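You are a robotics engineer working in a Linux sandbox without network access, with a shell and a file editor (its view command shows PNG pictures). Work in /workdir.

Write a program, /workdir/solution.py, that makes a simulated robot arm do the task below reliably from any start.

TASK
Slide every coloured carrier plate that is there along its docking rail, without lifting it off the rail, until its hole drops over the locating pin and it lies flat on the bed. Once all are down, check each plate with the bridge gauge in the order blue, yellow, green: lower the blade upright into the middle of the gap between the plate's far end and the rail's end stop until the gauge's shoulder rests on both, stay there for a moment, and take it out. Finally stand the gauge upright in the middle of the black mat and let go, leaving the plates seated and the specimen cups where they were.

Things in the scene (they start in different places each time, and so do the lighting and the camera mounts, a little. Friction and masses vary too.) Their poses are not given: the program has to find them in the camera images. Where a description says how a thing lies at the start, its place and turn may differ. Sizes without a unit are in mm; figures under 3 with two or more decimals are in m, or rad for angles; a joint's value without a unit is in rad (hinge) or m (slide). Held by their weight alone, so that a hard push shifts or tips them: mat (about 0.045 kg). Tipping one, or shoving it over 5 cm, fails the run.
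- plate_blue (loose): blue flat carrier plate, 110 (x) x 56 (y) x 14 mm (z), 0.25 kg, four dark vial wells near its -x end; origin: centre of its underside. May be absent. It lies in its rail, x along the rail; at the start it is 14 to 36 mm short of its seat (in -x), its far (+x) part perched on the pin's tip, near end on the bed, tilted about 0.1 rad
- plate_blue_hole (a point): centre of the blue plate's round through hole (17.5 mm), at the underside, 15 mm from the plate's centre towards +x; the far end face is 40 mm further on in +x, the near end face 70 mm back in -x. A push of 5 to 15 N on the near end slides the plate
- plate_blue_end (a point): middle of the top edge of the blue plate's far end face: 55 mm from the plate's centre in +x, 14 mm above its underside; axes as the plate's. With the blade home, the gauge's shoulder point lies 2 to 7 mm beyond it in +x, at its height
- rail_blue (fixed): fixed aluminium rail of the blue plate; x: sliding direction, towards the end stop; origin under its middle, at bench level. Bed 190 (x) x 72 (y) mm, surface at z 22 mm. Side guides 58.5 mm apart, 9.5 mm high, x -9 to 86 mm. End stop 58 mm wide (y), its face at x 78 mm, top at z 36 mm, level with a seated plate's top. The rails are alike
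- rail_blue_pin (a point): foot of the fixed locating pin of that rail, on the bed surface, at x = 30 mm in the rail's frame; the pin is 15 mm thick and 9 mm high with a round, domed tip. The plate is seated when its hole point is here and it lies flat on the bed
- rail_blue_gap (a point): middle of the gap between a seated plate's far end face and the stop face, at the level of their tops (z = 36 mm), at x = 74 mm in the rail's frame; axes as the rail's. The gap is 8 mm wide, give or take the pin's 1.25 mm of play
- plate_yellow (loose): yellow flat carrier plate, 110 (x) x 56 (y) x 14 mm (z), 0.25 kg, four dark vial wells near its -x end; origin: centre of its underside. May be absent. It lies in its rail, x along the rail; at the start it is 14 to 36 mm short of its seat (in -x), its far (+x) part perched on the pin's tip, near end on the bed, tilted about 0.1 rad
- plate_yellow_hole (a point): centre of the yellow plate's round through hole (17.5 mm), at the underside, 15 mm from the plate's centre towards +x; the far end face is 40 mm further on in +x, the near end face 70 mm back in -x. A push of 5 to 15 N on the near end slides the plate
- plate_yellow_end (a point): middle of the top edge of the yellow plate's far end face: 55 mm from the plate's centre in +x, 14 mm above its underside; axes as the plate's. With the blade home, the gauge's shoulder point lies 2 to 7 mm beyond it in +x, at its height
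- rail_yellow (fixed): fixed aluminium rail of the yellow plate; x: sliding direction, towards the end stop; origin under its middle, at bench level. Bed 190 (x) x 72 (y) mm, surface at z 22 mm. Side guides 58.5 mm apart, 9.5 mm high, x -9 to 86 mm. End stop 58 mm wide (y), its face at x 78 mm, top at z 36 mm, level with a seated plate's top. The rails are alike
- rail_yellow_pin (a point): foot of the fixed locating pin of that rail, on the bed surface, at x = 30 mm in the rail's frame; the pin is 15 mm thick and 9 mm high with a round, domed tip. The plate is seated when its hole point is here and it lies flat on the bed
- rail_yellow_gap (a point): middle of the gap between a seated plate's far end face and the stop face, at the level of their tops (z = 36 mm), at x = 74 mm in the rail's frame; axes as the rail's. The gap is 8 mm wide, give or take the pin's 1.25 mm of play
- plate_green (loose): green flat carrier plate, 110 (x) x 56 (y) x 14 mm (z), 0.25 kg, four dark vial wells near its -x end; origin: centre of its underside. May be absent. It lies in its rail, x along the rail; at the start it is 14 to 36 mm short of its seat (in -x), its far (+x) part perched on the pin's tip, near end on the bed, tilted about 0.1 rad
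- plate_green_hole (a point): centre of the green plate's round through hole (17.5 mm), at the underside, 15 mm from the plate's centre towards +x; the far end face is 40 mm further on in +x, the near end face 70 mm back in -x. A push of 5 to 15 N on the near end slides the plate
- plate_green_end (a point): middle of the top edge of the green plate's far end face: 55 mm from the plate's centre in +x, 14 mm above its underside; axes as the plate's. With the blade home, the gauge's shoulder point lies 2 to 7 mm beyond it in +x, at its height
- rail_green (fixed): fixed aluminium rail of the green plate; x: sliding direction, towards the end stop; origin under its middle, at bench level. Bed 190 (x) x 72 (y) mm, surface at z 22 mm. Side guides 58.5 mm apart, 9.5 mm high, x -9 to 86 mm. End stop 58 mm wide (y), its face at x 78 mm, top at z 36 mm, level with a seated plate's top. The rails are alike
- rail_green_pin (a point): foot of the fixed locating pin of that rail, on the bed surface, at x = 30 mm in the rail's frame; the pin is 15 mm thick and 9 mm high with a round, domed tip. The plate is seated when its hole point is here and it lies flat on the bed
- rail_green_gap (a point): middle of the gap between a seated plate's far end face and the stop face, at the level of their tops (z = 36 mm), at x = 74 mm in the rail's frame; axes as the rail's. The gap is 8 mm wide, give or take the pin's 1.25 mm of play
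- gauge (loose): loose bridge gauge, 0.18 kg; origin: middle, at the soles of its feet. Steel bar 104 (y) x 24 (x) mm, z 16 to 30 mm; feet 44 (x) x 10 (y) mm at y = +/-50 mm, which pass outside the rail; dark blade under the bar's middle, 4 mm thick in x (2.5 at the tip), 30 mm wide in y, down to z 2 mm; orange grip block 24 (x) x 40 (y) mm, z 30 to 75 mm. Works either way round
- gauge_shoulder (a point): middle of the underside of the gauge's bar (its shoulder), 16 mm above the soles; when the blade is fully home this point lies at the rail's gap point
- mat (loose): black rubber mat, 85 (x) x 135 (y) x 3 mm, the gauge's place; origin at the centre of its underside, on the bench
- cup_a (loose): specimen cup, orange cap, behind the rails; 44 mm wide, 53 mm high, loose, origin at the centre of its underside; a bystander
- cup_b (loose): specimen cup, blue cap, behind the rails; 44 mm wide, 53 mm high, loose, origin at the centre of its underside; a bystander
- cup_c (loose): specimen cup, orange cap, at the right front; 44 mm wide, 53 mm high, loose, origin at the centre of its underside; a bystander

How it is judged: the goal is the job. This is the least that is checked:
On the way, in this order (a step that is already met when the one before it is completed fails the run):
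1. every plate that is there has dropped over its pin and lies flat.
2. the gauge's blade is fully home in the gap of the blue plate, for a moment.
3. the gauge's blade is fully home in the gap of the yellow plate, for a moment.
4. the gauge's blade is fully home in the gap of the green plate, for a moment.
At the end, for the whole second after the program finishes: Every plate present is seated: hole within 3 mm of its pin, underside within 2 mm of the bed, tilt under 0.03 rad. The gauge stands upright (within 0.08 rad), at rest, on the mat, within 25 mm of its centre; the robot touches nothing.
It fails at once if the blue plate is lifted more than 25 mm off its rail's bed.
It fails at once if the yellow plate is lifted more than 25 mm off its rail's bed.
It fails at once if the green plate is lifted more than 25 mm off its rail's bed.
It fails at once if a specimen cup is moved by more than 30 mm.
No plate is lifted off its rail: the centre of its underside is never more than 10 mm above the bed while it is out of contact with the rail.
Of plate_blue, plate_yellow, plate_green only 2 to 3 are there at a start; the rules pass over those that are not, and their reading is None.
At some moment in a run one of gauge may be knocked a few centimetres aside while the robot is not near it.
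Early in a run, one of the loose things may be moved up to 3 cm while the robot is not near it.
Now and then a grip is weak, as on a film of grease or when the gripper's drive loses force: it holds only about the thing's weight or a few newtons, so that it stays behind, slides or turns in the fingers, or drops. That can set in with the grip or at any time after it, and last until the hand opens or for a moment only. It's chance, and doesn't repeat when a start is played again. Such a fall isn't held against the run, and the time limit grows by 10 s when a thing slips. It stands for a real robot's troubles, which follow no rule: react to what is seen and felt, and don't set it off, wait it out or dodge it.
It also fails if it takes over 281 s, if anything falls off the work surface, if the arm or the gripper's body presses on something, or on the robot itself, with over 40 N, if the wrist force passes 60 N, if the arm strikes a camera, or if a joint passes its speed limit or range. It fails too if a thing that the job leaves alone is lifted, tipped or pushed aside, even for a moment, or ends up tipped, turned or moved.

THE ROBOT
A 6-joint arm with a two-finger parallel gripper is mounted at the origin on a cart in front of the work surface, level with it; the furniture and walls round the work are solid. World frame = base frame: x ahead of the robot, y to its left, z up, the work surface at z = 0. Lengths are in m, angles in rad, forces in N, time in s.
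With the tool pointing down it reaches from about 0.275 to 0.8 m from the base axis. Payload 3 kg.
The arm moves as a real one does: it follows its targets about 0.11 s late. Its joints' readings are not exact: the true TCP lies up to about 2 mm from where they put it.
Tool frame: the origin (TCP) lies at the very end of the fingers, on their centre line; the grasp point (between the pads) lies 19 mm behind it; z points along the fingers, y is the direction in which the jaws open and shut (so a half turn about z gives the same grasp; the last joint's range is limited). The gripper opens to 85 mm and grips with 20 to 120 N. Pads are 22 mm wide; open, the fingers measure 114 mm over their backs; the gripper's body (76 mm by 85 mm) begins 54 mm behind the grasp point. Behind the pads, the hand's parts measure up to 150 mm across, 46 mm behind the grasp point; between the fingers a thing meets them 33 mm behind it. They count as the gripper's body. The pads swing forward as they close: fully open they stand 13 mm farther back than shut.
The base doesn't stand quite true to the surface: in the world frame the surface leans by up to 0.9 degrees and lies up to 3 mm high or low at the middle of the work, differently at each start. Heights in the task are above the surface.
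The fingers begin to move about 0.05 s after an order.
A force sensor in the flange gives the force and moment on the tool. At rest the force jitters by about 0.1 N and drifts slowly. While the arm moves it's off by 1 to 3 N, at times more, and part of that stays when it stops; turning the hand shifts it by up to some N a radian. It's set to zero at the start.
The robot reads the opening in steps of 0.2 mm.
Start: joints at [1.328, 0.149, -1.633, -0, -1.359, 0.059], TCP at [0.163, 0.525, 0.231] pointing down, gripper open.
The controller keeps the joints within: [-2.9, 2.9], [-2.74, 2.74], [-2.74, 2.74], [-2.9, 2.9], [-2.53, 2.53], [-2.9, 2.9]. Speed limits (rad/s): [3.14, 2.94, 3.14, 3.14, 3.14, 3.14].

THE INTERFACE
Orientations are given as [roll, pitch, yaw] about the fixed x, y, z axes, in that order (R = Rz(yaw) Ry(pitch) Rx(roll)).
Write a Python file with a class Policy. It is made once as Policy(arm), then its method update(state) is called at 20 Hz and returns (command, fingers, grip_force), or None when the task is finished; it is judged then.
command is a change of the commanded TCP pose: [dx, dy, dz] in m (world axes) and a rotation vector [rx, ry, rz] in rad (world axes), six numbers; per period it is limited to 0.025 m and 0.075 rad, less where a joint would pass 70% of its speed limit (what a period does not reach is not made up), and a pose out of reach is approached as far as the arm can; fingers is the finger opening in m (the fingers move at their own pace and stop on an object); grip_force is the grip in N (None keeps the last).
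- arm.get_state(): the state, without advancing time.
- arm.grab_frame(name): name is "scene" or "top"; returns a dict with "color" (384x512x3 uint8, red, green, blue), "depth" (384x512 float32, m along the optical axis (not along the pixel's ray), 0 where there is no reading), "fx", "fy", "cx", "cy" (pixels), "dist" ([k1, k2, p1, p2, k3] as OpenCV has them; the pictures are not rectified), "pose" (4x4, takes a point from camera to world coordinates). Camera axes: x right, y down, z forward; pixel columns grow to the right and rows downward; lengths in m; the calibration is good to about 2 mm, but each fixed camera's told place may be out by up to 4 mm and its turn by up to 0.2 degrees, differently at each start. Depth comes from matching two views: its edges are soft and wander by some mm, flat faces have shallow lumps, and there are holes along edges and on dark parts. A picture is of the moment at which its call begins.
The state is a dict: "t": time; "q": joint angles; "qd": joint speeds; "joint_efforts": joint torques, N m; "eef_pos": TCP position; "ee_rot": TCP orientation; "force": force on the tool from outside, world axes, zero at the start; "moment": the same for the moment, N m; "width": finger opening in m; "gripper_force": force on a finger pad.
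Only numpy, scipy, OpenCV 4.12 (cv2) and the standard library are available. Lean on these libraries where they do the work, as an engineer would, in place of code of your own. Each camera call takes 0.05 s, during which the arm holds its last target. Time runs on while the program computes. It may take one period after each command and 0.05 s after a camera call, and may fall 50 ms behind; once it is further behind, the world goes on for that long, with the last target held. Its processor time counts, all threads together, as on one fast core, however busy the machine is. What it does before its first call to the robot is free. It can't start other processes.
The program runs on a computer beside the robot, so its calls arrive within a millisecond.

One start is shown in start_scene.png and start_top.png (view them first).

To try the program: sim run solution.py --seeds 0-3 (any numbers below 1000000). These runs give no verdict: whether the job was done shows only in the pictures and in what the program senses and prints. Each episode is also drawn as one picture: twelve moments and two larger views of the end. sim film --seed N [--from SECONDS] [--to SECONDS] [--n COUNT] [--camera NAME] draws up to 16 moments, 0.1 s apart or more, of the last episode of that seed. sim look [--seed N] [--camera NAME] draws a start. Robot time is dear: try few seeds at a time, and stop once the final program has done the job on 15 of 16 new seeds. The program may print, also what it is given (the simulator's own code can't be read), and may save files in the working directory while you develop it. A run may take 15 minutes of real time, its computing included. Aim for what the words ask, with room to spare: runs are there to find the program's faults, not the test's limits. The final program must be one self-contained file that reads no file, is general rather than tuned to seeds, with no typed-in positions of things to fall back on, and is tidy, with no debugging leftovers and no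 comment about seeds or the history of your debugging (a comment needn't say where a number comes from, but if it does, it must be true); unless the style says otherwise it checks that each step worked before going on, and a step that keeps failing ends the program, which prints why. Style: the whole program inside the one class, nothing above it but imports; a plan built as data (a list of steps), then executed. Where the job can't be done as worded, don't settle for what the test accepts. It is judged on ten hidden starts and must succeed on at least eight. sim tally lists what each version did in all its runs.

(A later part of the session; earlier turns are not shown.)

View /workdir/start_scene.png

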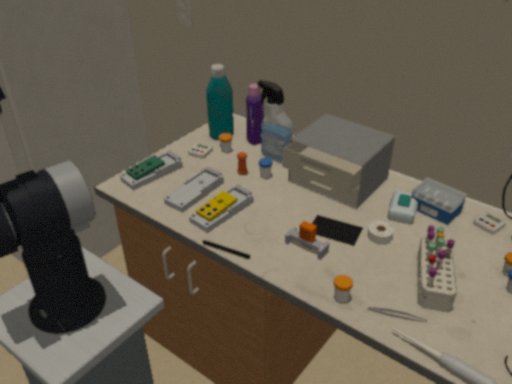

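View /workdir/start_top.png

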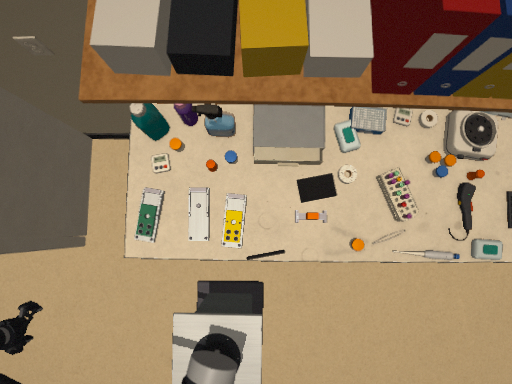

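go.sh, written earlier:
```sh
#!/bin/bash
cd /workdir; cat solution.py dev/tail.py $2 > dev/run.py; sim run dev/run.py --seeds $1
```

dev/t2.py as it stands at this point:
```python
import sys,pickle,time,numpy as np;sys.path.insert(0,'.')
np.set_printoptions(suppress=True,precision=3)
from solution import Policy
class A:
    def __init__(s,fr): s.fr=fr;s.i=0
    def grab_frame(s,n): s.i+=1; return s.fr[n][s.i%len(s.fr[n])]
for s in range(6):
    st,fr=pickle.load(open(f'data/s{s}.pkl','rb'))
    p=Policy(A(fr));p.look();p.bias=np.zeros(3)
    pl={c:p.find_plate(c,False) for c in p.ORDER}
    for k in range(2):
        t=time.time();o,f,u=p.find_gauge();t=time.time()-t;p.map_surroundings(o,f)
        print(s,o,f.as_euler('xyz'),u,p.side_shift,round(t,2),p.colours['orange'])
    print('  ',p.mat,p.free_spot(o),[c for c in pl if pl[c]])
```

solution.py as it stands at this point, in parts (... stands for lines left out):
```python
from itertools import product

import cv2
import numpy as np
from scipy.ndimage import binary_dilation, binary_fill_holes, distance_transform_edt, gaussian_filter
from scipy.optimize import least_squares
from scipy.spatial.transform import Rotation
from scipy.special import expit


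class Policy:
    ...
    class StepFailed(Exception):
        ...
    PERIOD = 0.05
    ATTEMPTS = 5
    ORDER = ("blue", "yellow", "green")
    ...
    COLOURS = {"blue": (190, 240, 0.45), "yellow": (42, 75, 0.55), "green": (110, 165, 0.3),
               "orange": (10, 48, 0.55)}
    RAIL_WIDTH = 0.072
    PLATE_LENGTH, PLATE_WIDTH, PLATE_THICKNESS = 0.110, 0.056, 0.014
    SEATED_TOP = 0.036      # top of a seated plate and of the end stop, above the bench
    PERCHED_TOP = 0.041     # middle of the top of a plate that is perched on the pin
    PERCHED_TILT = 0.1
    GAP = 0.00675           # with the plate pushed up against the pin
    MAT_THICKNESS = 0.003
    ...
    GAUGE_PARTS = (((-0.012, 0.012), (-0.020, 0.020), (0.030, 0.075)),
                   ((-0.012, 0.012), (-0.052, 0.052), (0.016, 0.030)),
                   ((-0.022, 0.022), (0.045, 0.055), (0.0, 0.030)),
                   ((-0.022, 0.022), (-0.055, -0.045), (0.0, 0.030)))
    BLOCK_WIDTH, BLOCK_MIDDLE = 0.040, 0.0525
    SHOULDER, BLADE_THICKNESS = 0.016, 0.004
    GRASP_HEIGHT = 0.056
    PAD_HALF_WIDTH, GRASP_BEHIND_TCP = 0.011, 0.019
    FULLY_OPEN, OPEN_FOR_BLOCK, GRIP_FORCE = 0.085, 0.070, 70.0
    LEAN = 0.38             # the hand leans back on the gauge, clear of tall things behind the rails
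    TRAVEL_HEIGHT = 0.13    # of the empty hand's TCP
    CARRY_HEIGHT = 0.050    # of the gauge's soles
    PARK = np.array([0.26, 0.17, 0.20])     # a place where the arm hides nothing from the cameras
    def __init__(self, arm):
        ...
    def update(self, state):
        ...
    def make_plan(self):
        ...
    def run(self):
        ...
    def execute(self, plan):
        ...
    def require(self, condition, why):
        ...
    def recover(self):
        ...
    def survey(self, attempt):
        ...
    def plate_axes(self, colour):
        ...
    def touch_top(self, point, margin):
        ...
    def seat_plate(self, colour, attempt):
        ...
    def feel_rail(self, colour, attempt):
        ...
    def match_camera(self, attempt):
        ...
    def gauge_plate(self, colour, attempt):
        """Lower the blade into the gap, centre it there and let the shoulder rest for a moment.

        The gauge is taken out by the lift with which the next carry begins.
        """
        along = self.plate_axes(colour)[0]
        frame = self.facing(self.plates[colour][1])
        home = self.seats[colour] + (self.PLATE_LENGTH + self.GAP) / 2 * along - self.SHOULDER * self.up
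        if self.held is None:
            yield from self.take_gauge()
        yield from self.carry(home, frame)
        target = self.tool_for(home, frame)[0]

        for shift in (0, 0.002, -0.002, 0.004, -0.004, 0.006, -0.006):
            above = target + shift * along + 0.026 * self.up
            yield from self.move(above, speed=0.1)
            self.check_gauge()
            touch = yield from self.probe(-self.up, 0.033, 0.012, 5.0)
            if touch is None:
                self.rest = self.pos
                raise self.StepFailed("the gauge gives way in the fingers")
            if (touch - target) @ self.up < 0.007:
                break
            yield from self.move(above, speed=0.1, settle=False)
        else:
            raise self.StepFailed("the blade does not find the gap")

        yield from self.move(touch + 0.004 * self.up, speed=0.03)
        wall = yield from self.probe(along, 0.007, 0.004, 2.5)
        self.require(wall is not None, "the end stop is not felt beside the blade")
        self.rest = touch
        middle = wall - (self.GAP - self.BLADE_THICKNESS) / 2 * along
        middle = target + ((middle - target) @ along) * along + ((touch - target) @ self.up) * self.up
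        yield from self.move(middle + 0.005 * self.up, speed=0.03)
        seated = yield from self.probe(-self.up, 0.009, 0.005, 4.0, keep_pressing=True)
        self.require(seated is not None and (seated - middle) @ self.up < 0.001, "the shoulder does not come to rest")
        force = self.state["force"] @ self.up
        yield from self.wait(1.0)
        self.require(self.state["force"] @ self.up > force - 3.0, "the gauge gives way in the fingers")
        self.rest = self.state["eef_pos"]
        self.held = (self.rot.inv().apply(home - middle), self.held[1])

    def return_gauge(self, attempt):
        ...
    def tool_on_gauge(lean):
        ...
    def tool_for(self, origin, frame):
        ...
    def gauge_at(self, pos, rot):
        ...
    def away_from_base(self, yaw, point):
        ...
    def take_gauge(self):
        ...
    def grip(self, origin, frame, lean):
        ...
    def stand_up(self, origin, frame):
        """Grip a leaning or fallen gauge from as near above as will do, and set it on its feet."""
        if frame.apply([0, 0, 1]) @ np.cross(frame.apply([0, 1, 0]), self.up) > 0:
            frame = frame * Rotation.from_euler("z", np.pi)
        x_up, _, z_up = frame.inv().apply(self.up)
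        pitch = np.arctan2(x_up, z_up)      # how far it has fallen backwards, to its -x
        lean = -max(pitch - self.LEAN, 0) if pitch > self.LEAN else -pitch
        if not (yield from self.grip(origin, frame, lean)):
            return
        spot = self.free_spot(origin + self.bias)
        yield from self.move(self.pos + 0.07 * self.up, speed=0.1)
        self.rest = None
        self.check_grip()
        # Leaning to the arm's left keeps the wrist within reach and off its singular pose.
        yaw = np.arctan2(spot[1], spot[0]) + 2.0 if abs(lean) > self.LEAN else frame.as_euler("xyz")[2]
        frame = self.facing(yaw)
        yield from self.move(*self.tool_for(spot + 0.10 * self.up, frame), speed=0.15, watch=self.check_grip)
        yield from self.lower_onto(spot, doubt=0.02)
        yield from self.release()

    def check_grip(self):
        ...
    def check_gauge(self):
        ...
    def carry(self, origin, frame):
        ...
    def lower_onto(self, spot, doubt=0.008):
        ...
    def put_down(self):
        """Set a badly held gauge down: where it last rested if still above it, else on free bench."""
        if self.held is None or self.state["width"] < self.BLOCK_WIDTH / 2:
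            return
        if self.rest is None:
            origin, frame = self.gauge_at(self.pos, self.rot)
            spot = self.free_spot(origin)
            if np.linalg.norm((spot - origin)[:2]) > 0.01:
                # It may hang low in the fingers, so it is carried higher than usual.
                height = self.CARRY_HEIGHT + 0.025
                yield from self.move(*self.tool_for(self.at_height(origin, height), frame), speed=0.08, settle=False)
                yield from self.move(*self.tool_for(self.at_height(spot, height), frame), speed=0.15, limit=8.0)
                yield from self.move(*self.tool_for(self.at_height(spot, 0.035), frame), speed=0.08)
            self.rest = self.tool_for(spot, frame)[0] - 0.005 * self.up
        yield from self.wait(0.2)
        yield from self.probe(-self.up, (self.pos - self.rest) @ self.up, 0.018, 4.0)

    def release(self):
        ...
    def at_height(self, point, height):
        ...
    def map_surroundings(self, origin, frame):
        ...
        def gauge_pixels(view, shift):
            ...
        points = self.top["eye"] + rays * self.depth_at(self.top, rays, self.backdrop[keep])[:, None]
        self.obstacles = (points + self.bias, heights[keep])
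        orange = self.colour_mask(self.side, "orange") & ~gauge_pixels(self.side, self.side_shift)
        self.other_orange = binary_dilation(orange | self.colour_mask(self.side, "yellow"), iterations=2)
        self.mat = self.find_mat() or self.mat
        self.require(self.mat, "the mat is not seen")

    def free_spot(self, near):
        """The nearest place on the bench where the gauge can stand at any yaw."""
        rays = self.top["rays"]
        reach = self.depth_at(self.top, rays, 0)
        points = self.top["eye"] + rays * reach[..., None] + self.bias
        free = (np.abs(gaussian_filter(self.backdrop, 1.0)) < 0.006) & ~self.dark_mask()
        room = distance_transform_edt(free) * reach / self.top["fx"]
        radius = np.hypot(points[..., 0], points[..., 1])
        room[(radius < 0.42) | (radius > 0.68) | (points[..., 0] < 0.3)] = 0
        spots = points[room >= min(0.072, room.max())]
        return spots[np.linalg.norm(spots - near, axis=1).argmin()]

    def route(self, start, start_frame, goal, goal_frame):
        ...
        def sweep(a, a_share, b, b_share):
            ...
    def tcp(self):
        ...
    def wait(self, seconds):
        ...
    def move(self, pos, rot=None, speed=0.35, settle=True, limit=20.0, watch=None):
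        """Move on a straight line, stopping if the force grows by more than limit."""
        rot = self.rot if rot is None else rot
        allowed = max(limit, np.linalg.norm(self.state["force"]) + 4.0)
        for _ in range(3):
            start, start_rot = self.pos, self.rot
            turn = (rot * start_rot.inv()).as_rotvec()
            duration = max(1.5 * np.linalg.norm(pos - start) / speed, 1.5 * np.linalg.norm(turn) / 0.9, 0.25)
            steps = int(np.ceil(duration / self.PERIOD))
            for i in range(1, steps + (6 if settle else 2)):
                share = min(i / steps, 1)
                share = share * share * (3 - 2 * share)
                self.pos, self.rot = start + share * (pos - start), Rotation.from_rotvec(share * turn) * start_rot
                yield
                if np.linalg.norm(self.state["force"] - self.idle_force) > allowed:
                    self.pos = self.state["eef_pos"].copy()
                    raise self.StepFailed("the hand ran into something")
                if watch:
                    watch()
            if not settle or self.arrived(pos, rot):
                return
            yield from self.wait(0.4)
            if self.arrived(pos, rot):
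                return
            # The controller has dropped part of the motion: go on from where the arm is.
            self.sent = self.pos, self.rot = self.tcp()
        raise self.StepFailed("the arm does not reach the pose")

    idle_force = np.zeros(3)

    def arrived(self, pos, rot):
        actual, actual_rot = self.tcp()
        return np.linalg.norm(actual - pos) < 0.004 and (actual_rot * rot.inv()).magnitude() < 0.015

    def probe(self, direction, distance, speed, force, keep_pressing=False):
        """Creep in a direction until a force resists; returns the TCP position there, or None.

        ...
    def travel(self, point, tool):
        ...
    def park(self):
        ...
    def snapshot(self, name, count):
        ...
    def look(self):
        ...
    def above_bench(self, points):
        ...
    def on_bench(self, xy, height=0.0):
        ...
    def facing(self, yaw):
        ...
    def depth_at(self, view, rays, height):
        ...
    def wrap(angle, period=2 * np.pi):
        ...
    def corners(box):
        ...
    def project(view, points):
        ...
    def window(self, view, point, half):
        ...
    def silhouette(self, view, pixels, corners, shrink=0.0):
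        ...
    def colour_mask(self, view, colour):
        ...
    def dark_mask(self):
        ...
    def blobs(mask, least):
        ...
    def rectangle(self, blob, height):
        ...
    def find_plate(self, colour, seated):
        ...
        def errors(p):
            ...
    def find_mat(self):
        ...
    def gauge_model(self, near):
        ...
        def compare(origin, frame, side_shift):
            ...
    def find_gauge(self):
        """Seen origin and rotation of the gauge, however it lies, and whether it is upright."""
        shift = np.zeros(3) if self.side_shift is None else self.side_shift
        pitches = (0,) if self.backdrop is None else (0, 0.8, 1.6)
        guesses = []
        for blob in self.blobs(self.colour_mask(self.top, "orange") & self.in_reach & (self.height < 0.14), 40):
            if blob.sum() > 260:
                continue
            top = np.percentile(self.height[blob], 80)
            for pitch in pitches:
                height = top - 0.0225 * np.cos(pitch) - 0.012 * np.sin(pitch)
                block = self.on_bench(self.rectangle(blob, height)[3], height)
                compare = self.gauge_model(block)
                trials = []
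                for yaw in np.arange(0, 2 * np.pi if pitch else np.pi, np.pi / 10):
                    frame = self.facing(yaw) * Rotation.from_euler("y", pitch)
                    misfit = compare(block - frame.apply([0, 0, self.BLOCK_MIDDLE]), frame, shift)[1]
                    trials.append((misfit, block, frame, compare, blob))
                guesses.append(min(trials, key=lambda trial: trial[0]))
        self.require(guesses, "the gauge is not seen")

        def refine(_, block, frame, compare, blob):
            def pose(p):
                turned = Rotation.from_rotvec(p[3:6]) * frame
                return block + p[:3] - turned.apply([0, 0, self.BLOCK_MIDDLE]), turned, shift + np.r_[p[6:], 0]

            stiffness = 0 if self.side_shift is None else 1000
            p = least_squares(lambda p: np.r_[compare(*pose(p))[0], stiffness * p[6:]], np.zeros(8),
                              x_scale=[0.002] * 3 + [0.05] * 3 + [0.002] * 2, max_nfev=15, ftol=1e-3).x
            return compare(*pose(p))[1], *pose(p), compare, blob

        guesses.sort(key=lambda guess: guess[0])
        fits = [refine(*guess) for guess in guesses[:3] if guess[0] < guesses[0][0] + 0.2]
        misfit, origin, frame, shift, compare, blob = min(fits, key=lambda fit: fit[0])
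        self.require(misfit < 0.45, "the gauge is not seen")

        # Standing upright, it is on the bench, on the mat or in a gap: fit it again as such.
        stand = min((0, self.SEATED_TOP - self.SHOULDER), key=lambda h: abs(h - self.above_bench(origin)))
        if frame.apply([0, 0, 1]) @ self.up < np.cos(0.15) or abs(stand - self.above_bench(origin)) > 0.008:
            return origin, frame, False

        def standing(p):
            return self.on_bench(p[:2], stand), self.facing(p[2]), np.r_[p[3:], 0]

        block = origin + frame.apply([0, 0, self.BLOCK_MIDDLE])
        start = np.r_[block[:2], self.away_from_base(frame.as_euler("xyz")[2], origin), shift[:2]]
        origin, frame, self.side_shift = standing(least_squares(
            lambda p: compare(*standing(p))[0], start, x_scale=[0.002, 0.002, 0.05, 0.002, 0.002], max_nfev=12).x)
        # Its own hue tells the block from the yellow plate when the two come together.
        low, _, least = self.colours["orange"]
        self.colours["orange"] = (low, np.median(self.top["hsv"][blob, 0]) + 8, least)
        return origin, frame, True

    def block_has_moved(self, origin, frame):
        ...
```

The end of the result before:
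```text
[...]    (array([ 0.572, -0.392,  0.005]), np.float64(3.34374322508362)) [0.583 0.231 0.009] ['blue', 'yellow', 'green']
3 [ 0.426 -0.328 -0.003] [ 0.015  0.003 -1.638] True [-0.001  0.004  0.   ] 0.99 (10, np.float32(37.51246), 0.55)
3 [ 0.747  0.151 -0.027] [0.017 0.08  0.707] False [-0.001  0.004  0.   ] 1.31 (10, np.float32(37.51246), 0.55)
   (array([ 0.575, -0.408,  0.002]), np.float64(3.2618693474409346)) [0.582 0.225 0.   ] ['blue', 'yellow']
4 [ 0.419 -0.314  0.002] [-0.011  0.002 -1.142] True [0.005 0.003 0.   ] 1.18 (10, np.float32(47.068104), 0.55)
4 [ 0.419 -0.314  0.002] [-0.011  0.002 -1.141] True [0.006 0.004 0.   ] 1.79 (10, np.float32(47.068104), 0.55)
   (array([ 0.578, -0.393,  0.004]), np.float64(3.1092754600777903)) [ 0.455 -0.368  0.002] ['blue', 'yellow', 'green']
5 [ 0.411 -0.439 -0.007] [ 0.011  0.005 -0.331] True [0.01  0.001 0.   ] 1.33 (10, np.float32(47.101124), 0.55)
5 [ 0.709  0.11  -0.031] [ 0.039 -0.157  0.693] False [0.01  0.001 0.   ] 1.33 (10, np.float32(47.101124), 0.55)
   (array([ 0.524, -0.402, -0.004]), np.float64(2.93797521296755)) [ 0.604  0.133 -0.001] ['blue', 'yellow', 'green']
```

```bash
cd /workdir; python3 - <<'E'
s=open('solution.py').read()
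def rep(a,b):
    global s
    assert s.count(a)==1,(s.count(a),a)
    s=s.replace(a,b)
rep('''        for blob in self.blobs(self.colour_mask(self.top, "orange") & self.in_reach & (self.height < 0.14), 40):
            if blob.sum() > 260:
                continue
            top = np.percentile(self.height[blob], 80)
''','''        relief = self.height - (0 if self.backdrop is None else self.backdrop)
        orange = self.colour_mask(self.top, "orange") & self.in_reach & (self.height < 0.14) & (relief > 0.008)
        for blob in self.blobs(orange, 40):
            top = np.percentile(self.height[blob], 90)
            blob &= self.height > top - 0.016      # without any cup that touches it in the picture
''')
i=s.index('    def free_spot');j=s.index('    def route')
s=s[:i]+'''    def free_spot(self, near, frame):
        """The nearest place on the bench with room for the gauge, turned as frame, and the hand."""
        rays = self.top["rays"]
        points = self.top["eye"] + rays * self.depth_at(self.top, rays, 0)[..., None] + self.bias
        free = (np.abs(gaussian_filter(self.backdrop, 1.0)) < 0.007) & ~self.dark_mask()
        free &= ~binary_dilation(self.backdrop > 0.10, iterations=14)
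        centre = self.on_bench(near[:2])
        footprint = centre + frame.apply(self.corners([(-0.034, 0.034), (-0.066, 0.066), (0,)]))
        shape = self.silhouette(self.top, self.window(self.top, centre, 23)[1], footprint) > 0.5
        radius = np.hypot(points[..., 0], points[..., 1])
        fits = cv2.erode(free.astype(np.uint8), shape.astype(np.uint8)) > 0
        spots = points[fits & self.in_reach & (radius > 0.42) & (radius < 0.70)]
        self.require(len(spots), "there is no free place for the gauge")
        return spots[np.linalg.norm(spots - near, axis=1).argmin()]

'''+s[j:]
rep('''        spot = self.free_spot(origin + self.bias)
        yield from self.move(self.pos + 0.07 * self.up, speed=0.1)
        self.rest = None
        self.check_grip()
        # Leaning to the arm's left keeps the wrist within reach and off its singular pose.
        yaw = np.arctan2(spot[1], spot[0]) + 2.0 if abs(lean) > self.LEAN else frame.as_euler("xyz")[2]
        frame = self.facing(yaw)
''','''        yield from self.move(self.pos + 0.07 * self.up, speed=0.1)
        self.rest = None
        self.check_grip()
        # Leaning to the arm's left keeps the wrist within reach and off its singular pose.
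        yaw = np.arctan2(origin[1], origin[0]) + 2.0 if abs(lean) > self.LEAN else frame.as_euler("xyz")[2]
        frame = self.facing(yaw)
        spot = self.free_spot(origin + self.bias, frame)
''')
rep('spot = self.free_spot(origin)','spot = self.free_spot(origin, frame)')
rep(' distance_transform_edt,','')
rep('''    idle_force = np.zeros(3)

''','')
rep('self.state["force"] - self.idle_force','self.state["force"]')
open('solution.py','w').write(s)
E
sed -i 's/p.free_spot(o)/p.free_spot(o,f),[p.free_spot(v[0],p.facing(v[1])) for v in pl.values() if v]/' dev/t2.py; OMP_NUM_THREADS=1 python3 dev/t2.py && dev/go.sh 2-3
```

```text
0 [ 0.543 -0.332  0.001] [ 0.006  0.007 -0.546] True [-0.     0.001  0.   ] 1.04 (10, np.float32(36.259735), 0.55)
0 [ 0.543 -0.332  0.001] [ 0.006  0.007 -0.546] True [-0.     0.002  0.   ] 0.56 (10, np.float32(36.259735), 0.55)
   (array([ 0.477, -0.258,  0.005]), np.float64(3.0619935649264693)) [ 0.569 -0.347  0.001] [array([0.599, 0.232, 0.006]), array([ 0.554, -0.154,  0.003]), array([ 0.431, -0.029,  0.004])] ['blue', 'yellow', 'green']
1 [ 0.482 -0.249 -0.004] [-0.009  0.005 -1.135] True [0.01  0.001 0.   ] 1.15 (10, np.float32(36.739216), 0.55)
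1 [ 0.482 -0.249 -0.004] [-0.009  0.005 -1.133] True [0.01  0.002 0.   ] 0.59 (10, np.float32(36.739216), 0.55)
   (array([ 0.582, -0.414, -0.002]), np.float64(3.1225417307319114)) [ 0.494 -0.271 -0.004] [array([ 0.469,  0.149, -0.003]), array([ 0.448,  0.153, -0.003])] ['blue', 'yellow']
2 [ 0.416 -0.387  0.002] [ 0.011  0.    -0.526] True [-0.008 -0.001  0.   ] 0.93 (10, np.float32(36.307034), 0.55)
2 [ 0.416 -0.387  0.002] [ 0.011  0.    -0.528] True [-0.008 -0.001  0.   ] 0.53 (10, np.float32(36.307034), 0.55)
   (array([ 0.572, -0.392,  0.005]), np.float64(3.34374322508362)) [ 0.423 -0.368  0.002] [array([ 0.44 , -0.175,  0.004]), array([ 0.442, -0.208,  0.003]), array([0.469, 0.229, 0.008])] ['blue', 'yellow', 'green']
3 [ 0.426 -0.328 -0.003] [ 0.015  0.003 -1.638] True [-0.001  0.004  0.   ] 0.94 (10, np.float32(38.015976), 0.55)
3 [ 0.426 -0.328 -0.003] [ 0.015  0.003 -1.638] True [-0.001  0.004  0.   ] 0.5 (10, np.float32(38.015976), 0.55)
   (array([ 0.575, -0.408,  0.002]), np.float64(3.2618693474409346)) [ 0.424 -0.358 -0.003] [array([ 0.49 , -0.345, -0.002]), array([ 0.444,  0.088, -0.002])] ['blue', 'yellow']
4 [ 0.419 -0.314  0.002] [-0.011  0.002 -1.142] True [0.005 0.003 0.   ] 1.04 (10, np.float32(47.85816), 0.55)
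4 [ 0.419 -0.314  0.002] [-0.011  0.002 -1.142] True [0.006 0.004 0.   ] 0.52 (10, np.float32(47.85816), 0.55)
   (array([ 0.578, -0.393,  0.004]), np.float64(3.1092754600777903)) [ 0.431 -0.338  0.002] [array([ 0.447, -0.061,  0.001]), array([ 0.444, -0.057,  0.001]), array([ 0.547, -0.215,  0.001])] ['blue', 'yellow', 'green']
5 [ 0.411 -0.439 -0.007] [ 0.011  0.005 -0.331] True [0.01  0.001 0.   ] 0.87 (10, np.float32(47.499374), 0.55)
5 [ 0.411 -0.439 -0.007] [ 0.011  0.005 -0.331] True [0.01  0.001 0.   ] 0.66 (10, np.float32(47.499374), 0.55)
   (array([ 0.524, -0.402, -0.004]), np.float64(2.93797521296755)) [ 0.403 -0.351 -0.006] [array([ 0.459, -0.312, -0.006]), array([ 0.588,  0.051, -0.002]), array([ 0.441,  0.13 , -0.001])] ['blue', 'yellow', 'green']
seed 2: ran (181.98 s, 2.28 s of it while the program computed)
  peaks (forces smoothed over 0.04 s; joint_speed as a share of its limit): {'wrist_N': 39.75, 'joint_speed': 0.34}
  printed:
    0.5 s: find the plates: done
    17.6 s: seat the green plate: done
    23.1 s: feel the green rail's sides: done
    36.2 s: seat the blue plate: done
    42.3 s: feel the blue rail's sides: done
    55.7 s: seat the yellow plate: done
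    61.8 s: feel the yellow rail's sides: done
          [64.8] green dyaw 0.036 felt-seen [-2.31 -0.67 -5.55]
          [64.8] blue dyaw 0.007 felt-seen [-1.75 -2.65 -5.78]
          [64.8] yellow dyaw 0.013 felt-seen [-0.96 -2.38 -6.17]
    65.4 s: match the camera to the seated plates: done
          [65.4] gauge [ 454.48 -412.46    1.55] [ 0.01  0.   -0.53] True mat None
          [73.0] route [([0.57, -0.06], 0.05)]
          [81.2] probe [ 0.  0. -1.] gauge-home [-0.25  0.89 -0.76] hit F [-1.92 -1.77  6.52] q [ 0.1  -0.56 -0.19]
          [83.2] probe [1. 0. 0.] gauge-home [5.43 1.33 3.84] hit F [-3.35 -0.23 -2.04] q [ 0.1  -0.57 -0.19]
          [84.7] probe [ 0.  0. -1.] gauge-home [ 3.19 -0.99  0.44] hit F [-2.85 -2.12  4.22] q [ 0.1  -0.56 -0.19]
    85.7 s: gauge the blue plate: the gauge gives way in the fingers
          [86.0] probe [ 0.  0. -1.] gauge-home [5.5  1.72 0.17] none F [-3.21 -1.76  1.25] q [ 0.1  -0.56 -0.19]
          [89.8] gauge [578.72 -59.79  25.68] [ 0.01 -0.01  0.02] True mat [ 572.19 -391.56    5.38]
          [96.0] route [([0.57, -0.06], 0.05)]
    96.0 s: gauge the blue plate: the grip has lost its force
          [96.4] probe [ 0.  0. -1.] gauge-home [ 0.92  3.39 -0.91] none F [-0.97 -1.48 -0.36] q [ 0.08 -0.56 -0.16]
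          [100.2] gauge [578.59 -58.68  25.69] [ 0.01 -0.01  0.02] True mat [ 572.4  -391.66    5.38]
          [106.4] route [([0.57, -0.06], 0.05)]
          [111.5] probe [ 0.  0. -1.] gauge-home [ 1.67 -0.25 -0.37] hit F [-1.68 -0.98  0.88] q [ 0.11 -0.56 -0.2 ]
          [114.0] probe [1. 0. 0.] gauge-home [ 8.9  -0.58  3.96] none F [-2.71 -0.47  0.07] q [ 0.1  -0.57 -0.19]
    114.0 s: gauge the blue plate: the end stop is not felt beside the blade
          [119.7] probe [ 0.  0. -1.] gauge-home [ 57.83 104.92 -18.83] hit F [-2.3  -2.4   3.16] q [-0.05 -0.53  0.14]
          [123.4] gauge [629.28  45.39   6.98] [ 0.01 -0.01  0.06] True mat [ 572.4  -391.66    5.38]
          [129.8] route [([0.57, -0.06], 0.05)]
          [135.9] probe [ 0.  0. -1.] gauge-home [0.47 1.41 0.03] hit F [-4.28 -0.39 14.16] q [ 0.11 -0.56 -0.2 ]
          [138.5] probe [1. 0. 0.] gauge-home [2.67 1.22 6.6 ] hit F [-5.46 -0.23 -1.73] q [ 0.09 -0.58 -0.19]
          [140.9] probe [ 0.  0. -1.] gauge-home [1.49 0.04 0.12] hit F [-2.23 -1.62  1.79] q [ 0.1  -0.57 -0.19]
    141.9 s: gauge the blue plate: done
          [141.9] route [([0.65, -0.24], 0.051)]
          [148.5] probe [ 0.  0. -1.] gauge-home [1.45 0.57 0.08] hit F [-16.65   3.22  19.97] q [ 0.19 -0.66 -0.4 ]
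          [149.9] probe [ 1. -0.  0.] gauge-home [1.62 0.2  3.08] hit F [-11.41  -0.02  -2.24] q [ 0.18 -0.67 -0.39]
          [151.6] probe [ 0.  0. -1.] gauge-home [-0.09 -1.48  0.05] hit F [-2.55 -0.61 12.84] q [ 0.18 -0.66 -0.4 ]
    152.6 s: gauge the yellow plate: done
          [152.6] route [([0.56, -0.24], 0.051), ([0.54, 0.11], 0.05)]
          [161.8] probe [ 0.  0. -1.] gauge-home [-0.19 -1.86 -0.19] hit F [-3.09 -1.71  8.95] q [-0.24 -0.56  0.56]
          [163.2] probe [ 1. -0.  0.] gauge-home [ 0.83 -2.84  4.97] hit F [-4.37 -0.42 -1.47] q [-0.24 -0.57  0.55]
          [165.0] probe [ 0.  0. -1.] gauge-home [-0.18 -1.17 -0.13] hit F [-2.46 -1.17  7.38] q [-0.24 -0.55  0.56]
    166.0 s: gauge the green plate: done
          [166.0] route [([0.57, -0.39], 0.05)]
          [179.9] gauge [ 573.34 -391.      2.39] [ 0.01 -0.01  0.14] True mat [ 572.19 -391.56    5.38]
    180.6 s: stand the gauge on the mat: done
    180.6 s: job done
    key 46793
seed 3: ran (213.61 s, 3.06 s of it while the program computed)
  peaks (forces smoothed over 0.04 s; joint_speed as a share of its limit): {'wrist_N': 29.3, 'joint_speed': 0.39}
  printed:
    0.5 s: find the plates: done
    18.3 s: seat the yellow plate: done
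    23.4 s: feel the yellow rail's sides: done
    36.6 s: seat the blue plate: done
    42.5 s: feel the blue rail's sides: done
          [45.5] yellow dyaw 0.011 felt-seen [ 3.4   2.44 -1.49]
          [45.5] blue dyaw -0.002 felt-seen [ 1.35  1.47 -2.41]
    45.9 s: match the camera to the seated plates: done
          [45.9] gauge [ 383.43 -333.14   -3.74] [ 0.02  0.   -1.55] True mat None
          [53.5] route [([0.61, -0.25], 0.051)]
          [60.9] probe [ 0.  0. -1.] gauge-home [1.26 1.41 2.67] hit F [-1.37 -1.68  6.26] q [ 0.17 -0.61 -0.36]
          [62.5] probe [ 1. -0.  0.] gauge-home [3.33 2.14 6.7 ] hit F [-3.21 -1.86 -1.76] q [ 0.16 -0.62 -0.35]
          [65.0] probe [ 0.  0. -1.] gauge-home [3.75 1.79 7.34] none F [-10.97  -0.48   0.04] q [ 0.16 -0.62 -0.36]
    65.0 s: gauge the blue plate: the shoulder does not come to rest
          [65.2] probe [ 0.  0. -1.] gauge-home [3.75 1.8  7.35] none F [-11.35  -0.21   0.07] q [ 0.16 -0.62 -0.36]
          [69.6] gauge [ 604.43 -247.04   19.76] [ 0.   -0.01 -0.15] True mat [ 574.89 -407.51    2.04]
          [76.4] route [([0.61, -0.25], 0.05)]
          [81.3] probe [ 0.  0. -1.] gauge-home [-0.28  1.11  0.35] hit F [-1.59 -1.03  8.5 ] q [ 0.17 -0.61 -0.36]
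          [83.2] probe [ 1. -0.  0.] gauge-home [3.67 0.5  4.66] hit F [-1.27 -1.47 -2.72] q [ 0.16 -0.61 -0.36]
          [84.8] probe [ 0.  0. -1.] gauge-home [ 2.39 -0.89  0.39] hit F [-0.68 -1.3   1.52] q [ 0.17 -0.61 -0.36]
    85.8 s: gauge the blue plate: done
          [85.8] route [([0.62, 0.11], 0.05), ([0.65, 0.11], 0.05)]
          [94.3] probe [ 0.  0. -1.] gauge-home [ 0.22 -1.   -0.11] hit F [-1.36 -2.42 11.89] q [-0.11 -0.57  0.24]
          [96.4] probe [1. 0. 0.] gauge-home [ 1.51 -2.31  9.57] hit F [-3.81 -2.26 -1.56] q [-0.1  -0.59  0.22]
          [98.4] probe [ 0.  0. -1.] gauge-home [-1.47  0.16 -0.04] hit F [ 0.02 -2.    1.7 ] q [-0.11 -0.58  0.23]
    99.4 s: gauge the yellow plate: the gauge gives way in the fingers
          [99.9] probe [ 0.  0. -1.] gauge-home [ 1.74  1.11 -0.07] hit F [-14.23  -5.48  13.8 ] q [-0.11 -0.58  0.24]
          [103.7] gauge [654.23 110.36  21.12] [-0.   -0.02  0.12] True mat [ 574.89 -407.51    2.04]
          [109.9] route [([0.65, 0.11], 0.05)]
          [114.9] probe [ 0.  0. -1.] gauge-home [-0.31  0.09 -0.45] hit F [-0.4  -1.61  5.74] q [-0.11 -0.57  0.24]
          [116.7] probe [1. 0. 0.] gauge-home [-0.96 -0.52  4.83] hit F [ 0.88 -1.12 -1.13] q [-0.11 -0.58  0.24]
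          [119.2] probe [ 0.  0. -1.] gauge-home [-2.66  0.71 -0.19] none F [ 6.49 -0.83  0.51] q [-0.11 -0.56  0.24]
    119.2 s: gauge the yellow plate: the shoulder does not come to rest
          [119.4] probe [ 0.  0. -1.] gauge-home [-2.66  0.71 -0.18] none F [ 6.87 -1.17  0.32] q [-0.11 -0.56  0.24]
          [123.2] gauge [650.02 109.36  21.05] [-0.   -0.02  0.12] True mat [ 574.89 -407.51    2.04]
          [129.3] route [([0.65, 0.11], 0.05)]
          [134.3] probe [ 0.  0. -1.] gauge-home [ 1.15 -1.37 -0.48] hit F [-0.09 -2.58  3.22] q [-0.11 -0.57  0.24]
          [135.6] probe [1. 0. 0.] gauge-home [ 2.43 -2.16  5.09] hit F [-0.8  -1.8  -1.98] q [-0.11 -0.58  0.23]
          [137.4] probe [ 0.  0. -1.] gauge-home [ 0.94 -0.8  -0.51] hit F [-0.88  0.16  8.76] q [-0.11 -0.57  0.23]
    138.4 s: gauge the yellow plate: the gauge gives way in the fingers
          [138.7] probe [ 0.  0. -1.] gauge-home [ 1.22 -0.82 -0.47] none F [-0.56 -1.44  4.3 ] q [-0.11 -0.57  0.23]
          [142.5] gauge [653.45 107.49  21.1 ] [ 0.   -0.02  0.09] True mat [ 575.01 -407.55    2.04]
          [148.7] route [([0.65, 0.11], 0.05)]
          [153.7] probe [ 0.  0. -1.] gauge-home [ 0.19 -1.76 -0.52] hit F [-2.33 -1.79 15.18] q [-0.11 -0.57  0.24]
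          [155.8] probe [1. 0. 0.] gauge-home [-1.63 -2.26  6.19] hit F [ 0.81 -0.49 -3.  ] q [-0.1  -0.59  0.23]
          [158.3] probe [ 0.  0. -1.] gauge-home [-2.61 -1.99  4.35] none F [ 8.42 -0.53 -0.77] q [-0.1  -0.57  0.24]
    158.3 s: gauge the yellow plate: the shoulder does not come to rest
          [158.5] probe [ 0.  0. -1.] gauge-home [-2.61 -1.99  4.34] none F [ 8.07 -0.38 -0.77] q [-0.1  -0.57  0.24]
          [163.1] gauge [654.18 108.11  21.11] [-0.   -0.02  0.17] True mat [ 574.89 -407.51    2.04]
          [169.3] route [([0.65, 0.11], 0.05)]
          [174.1] probe [ 0.  0. -1.] gauge-home [-0.3   0.03 -0.47] hit F [ 1.01 -1.69 -1.51] q [-0.11 -0.58  0.24]
          [176.1] probe [1. 0. 0.] gauge-home [3.84 1.   3.01] hit F [-3.07 -2.16 -2.34] q [-0.11 -0.58  0.23]
          [177.9] probe [ 0.  0. -1.] gauge-home [ 3.82  1.04 -0.45] hit F [-6.89 -2.59  3.22] q [-0.11 -0.57  0.24]
    178.9 s: gauge the yellow plate: done
          [178.9] route [([0.62, 0.11], 0.05), ([0.58, -0.41], 0.05)]
    181.2 s: stand the gauge on the mat: the gauge has shifted in the fingers
          [190.1] gauge [622.72 217.98   0.82] [ 0.   -0.02  0.03] True mat [ 575.01 -407.55    2.04]
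          [196.4] route [([0.58, -0.41], 0.05)]
          [211.6] gauge [ 574.93 -408.16   -0.96] [-0.   -0.02  0.21] True mat [ 574.89 -407.51    2.04]
    212.3 s: stand the gauge on the mat: done
    212.3 s: job done
    key 46642
seed 2 drawn, picture: /workdir/pics/film_9_2.png
seed 3 drawn, picture: /workdir/pics/film_9_3.png
2 run
```

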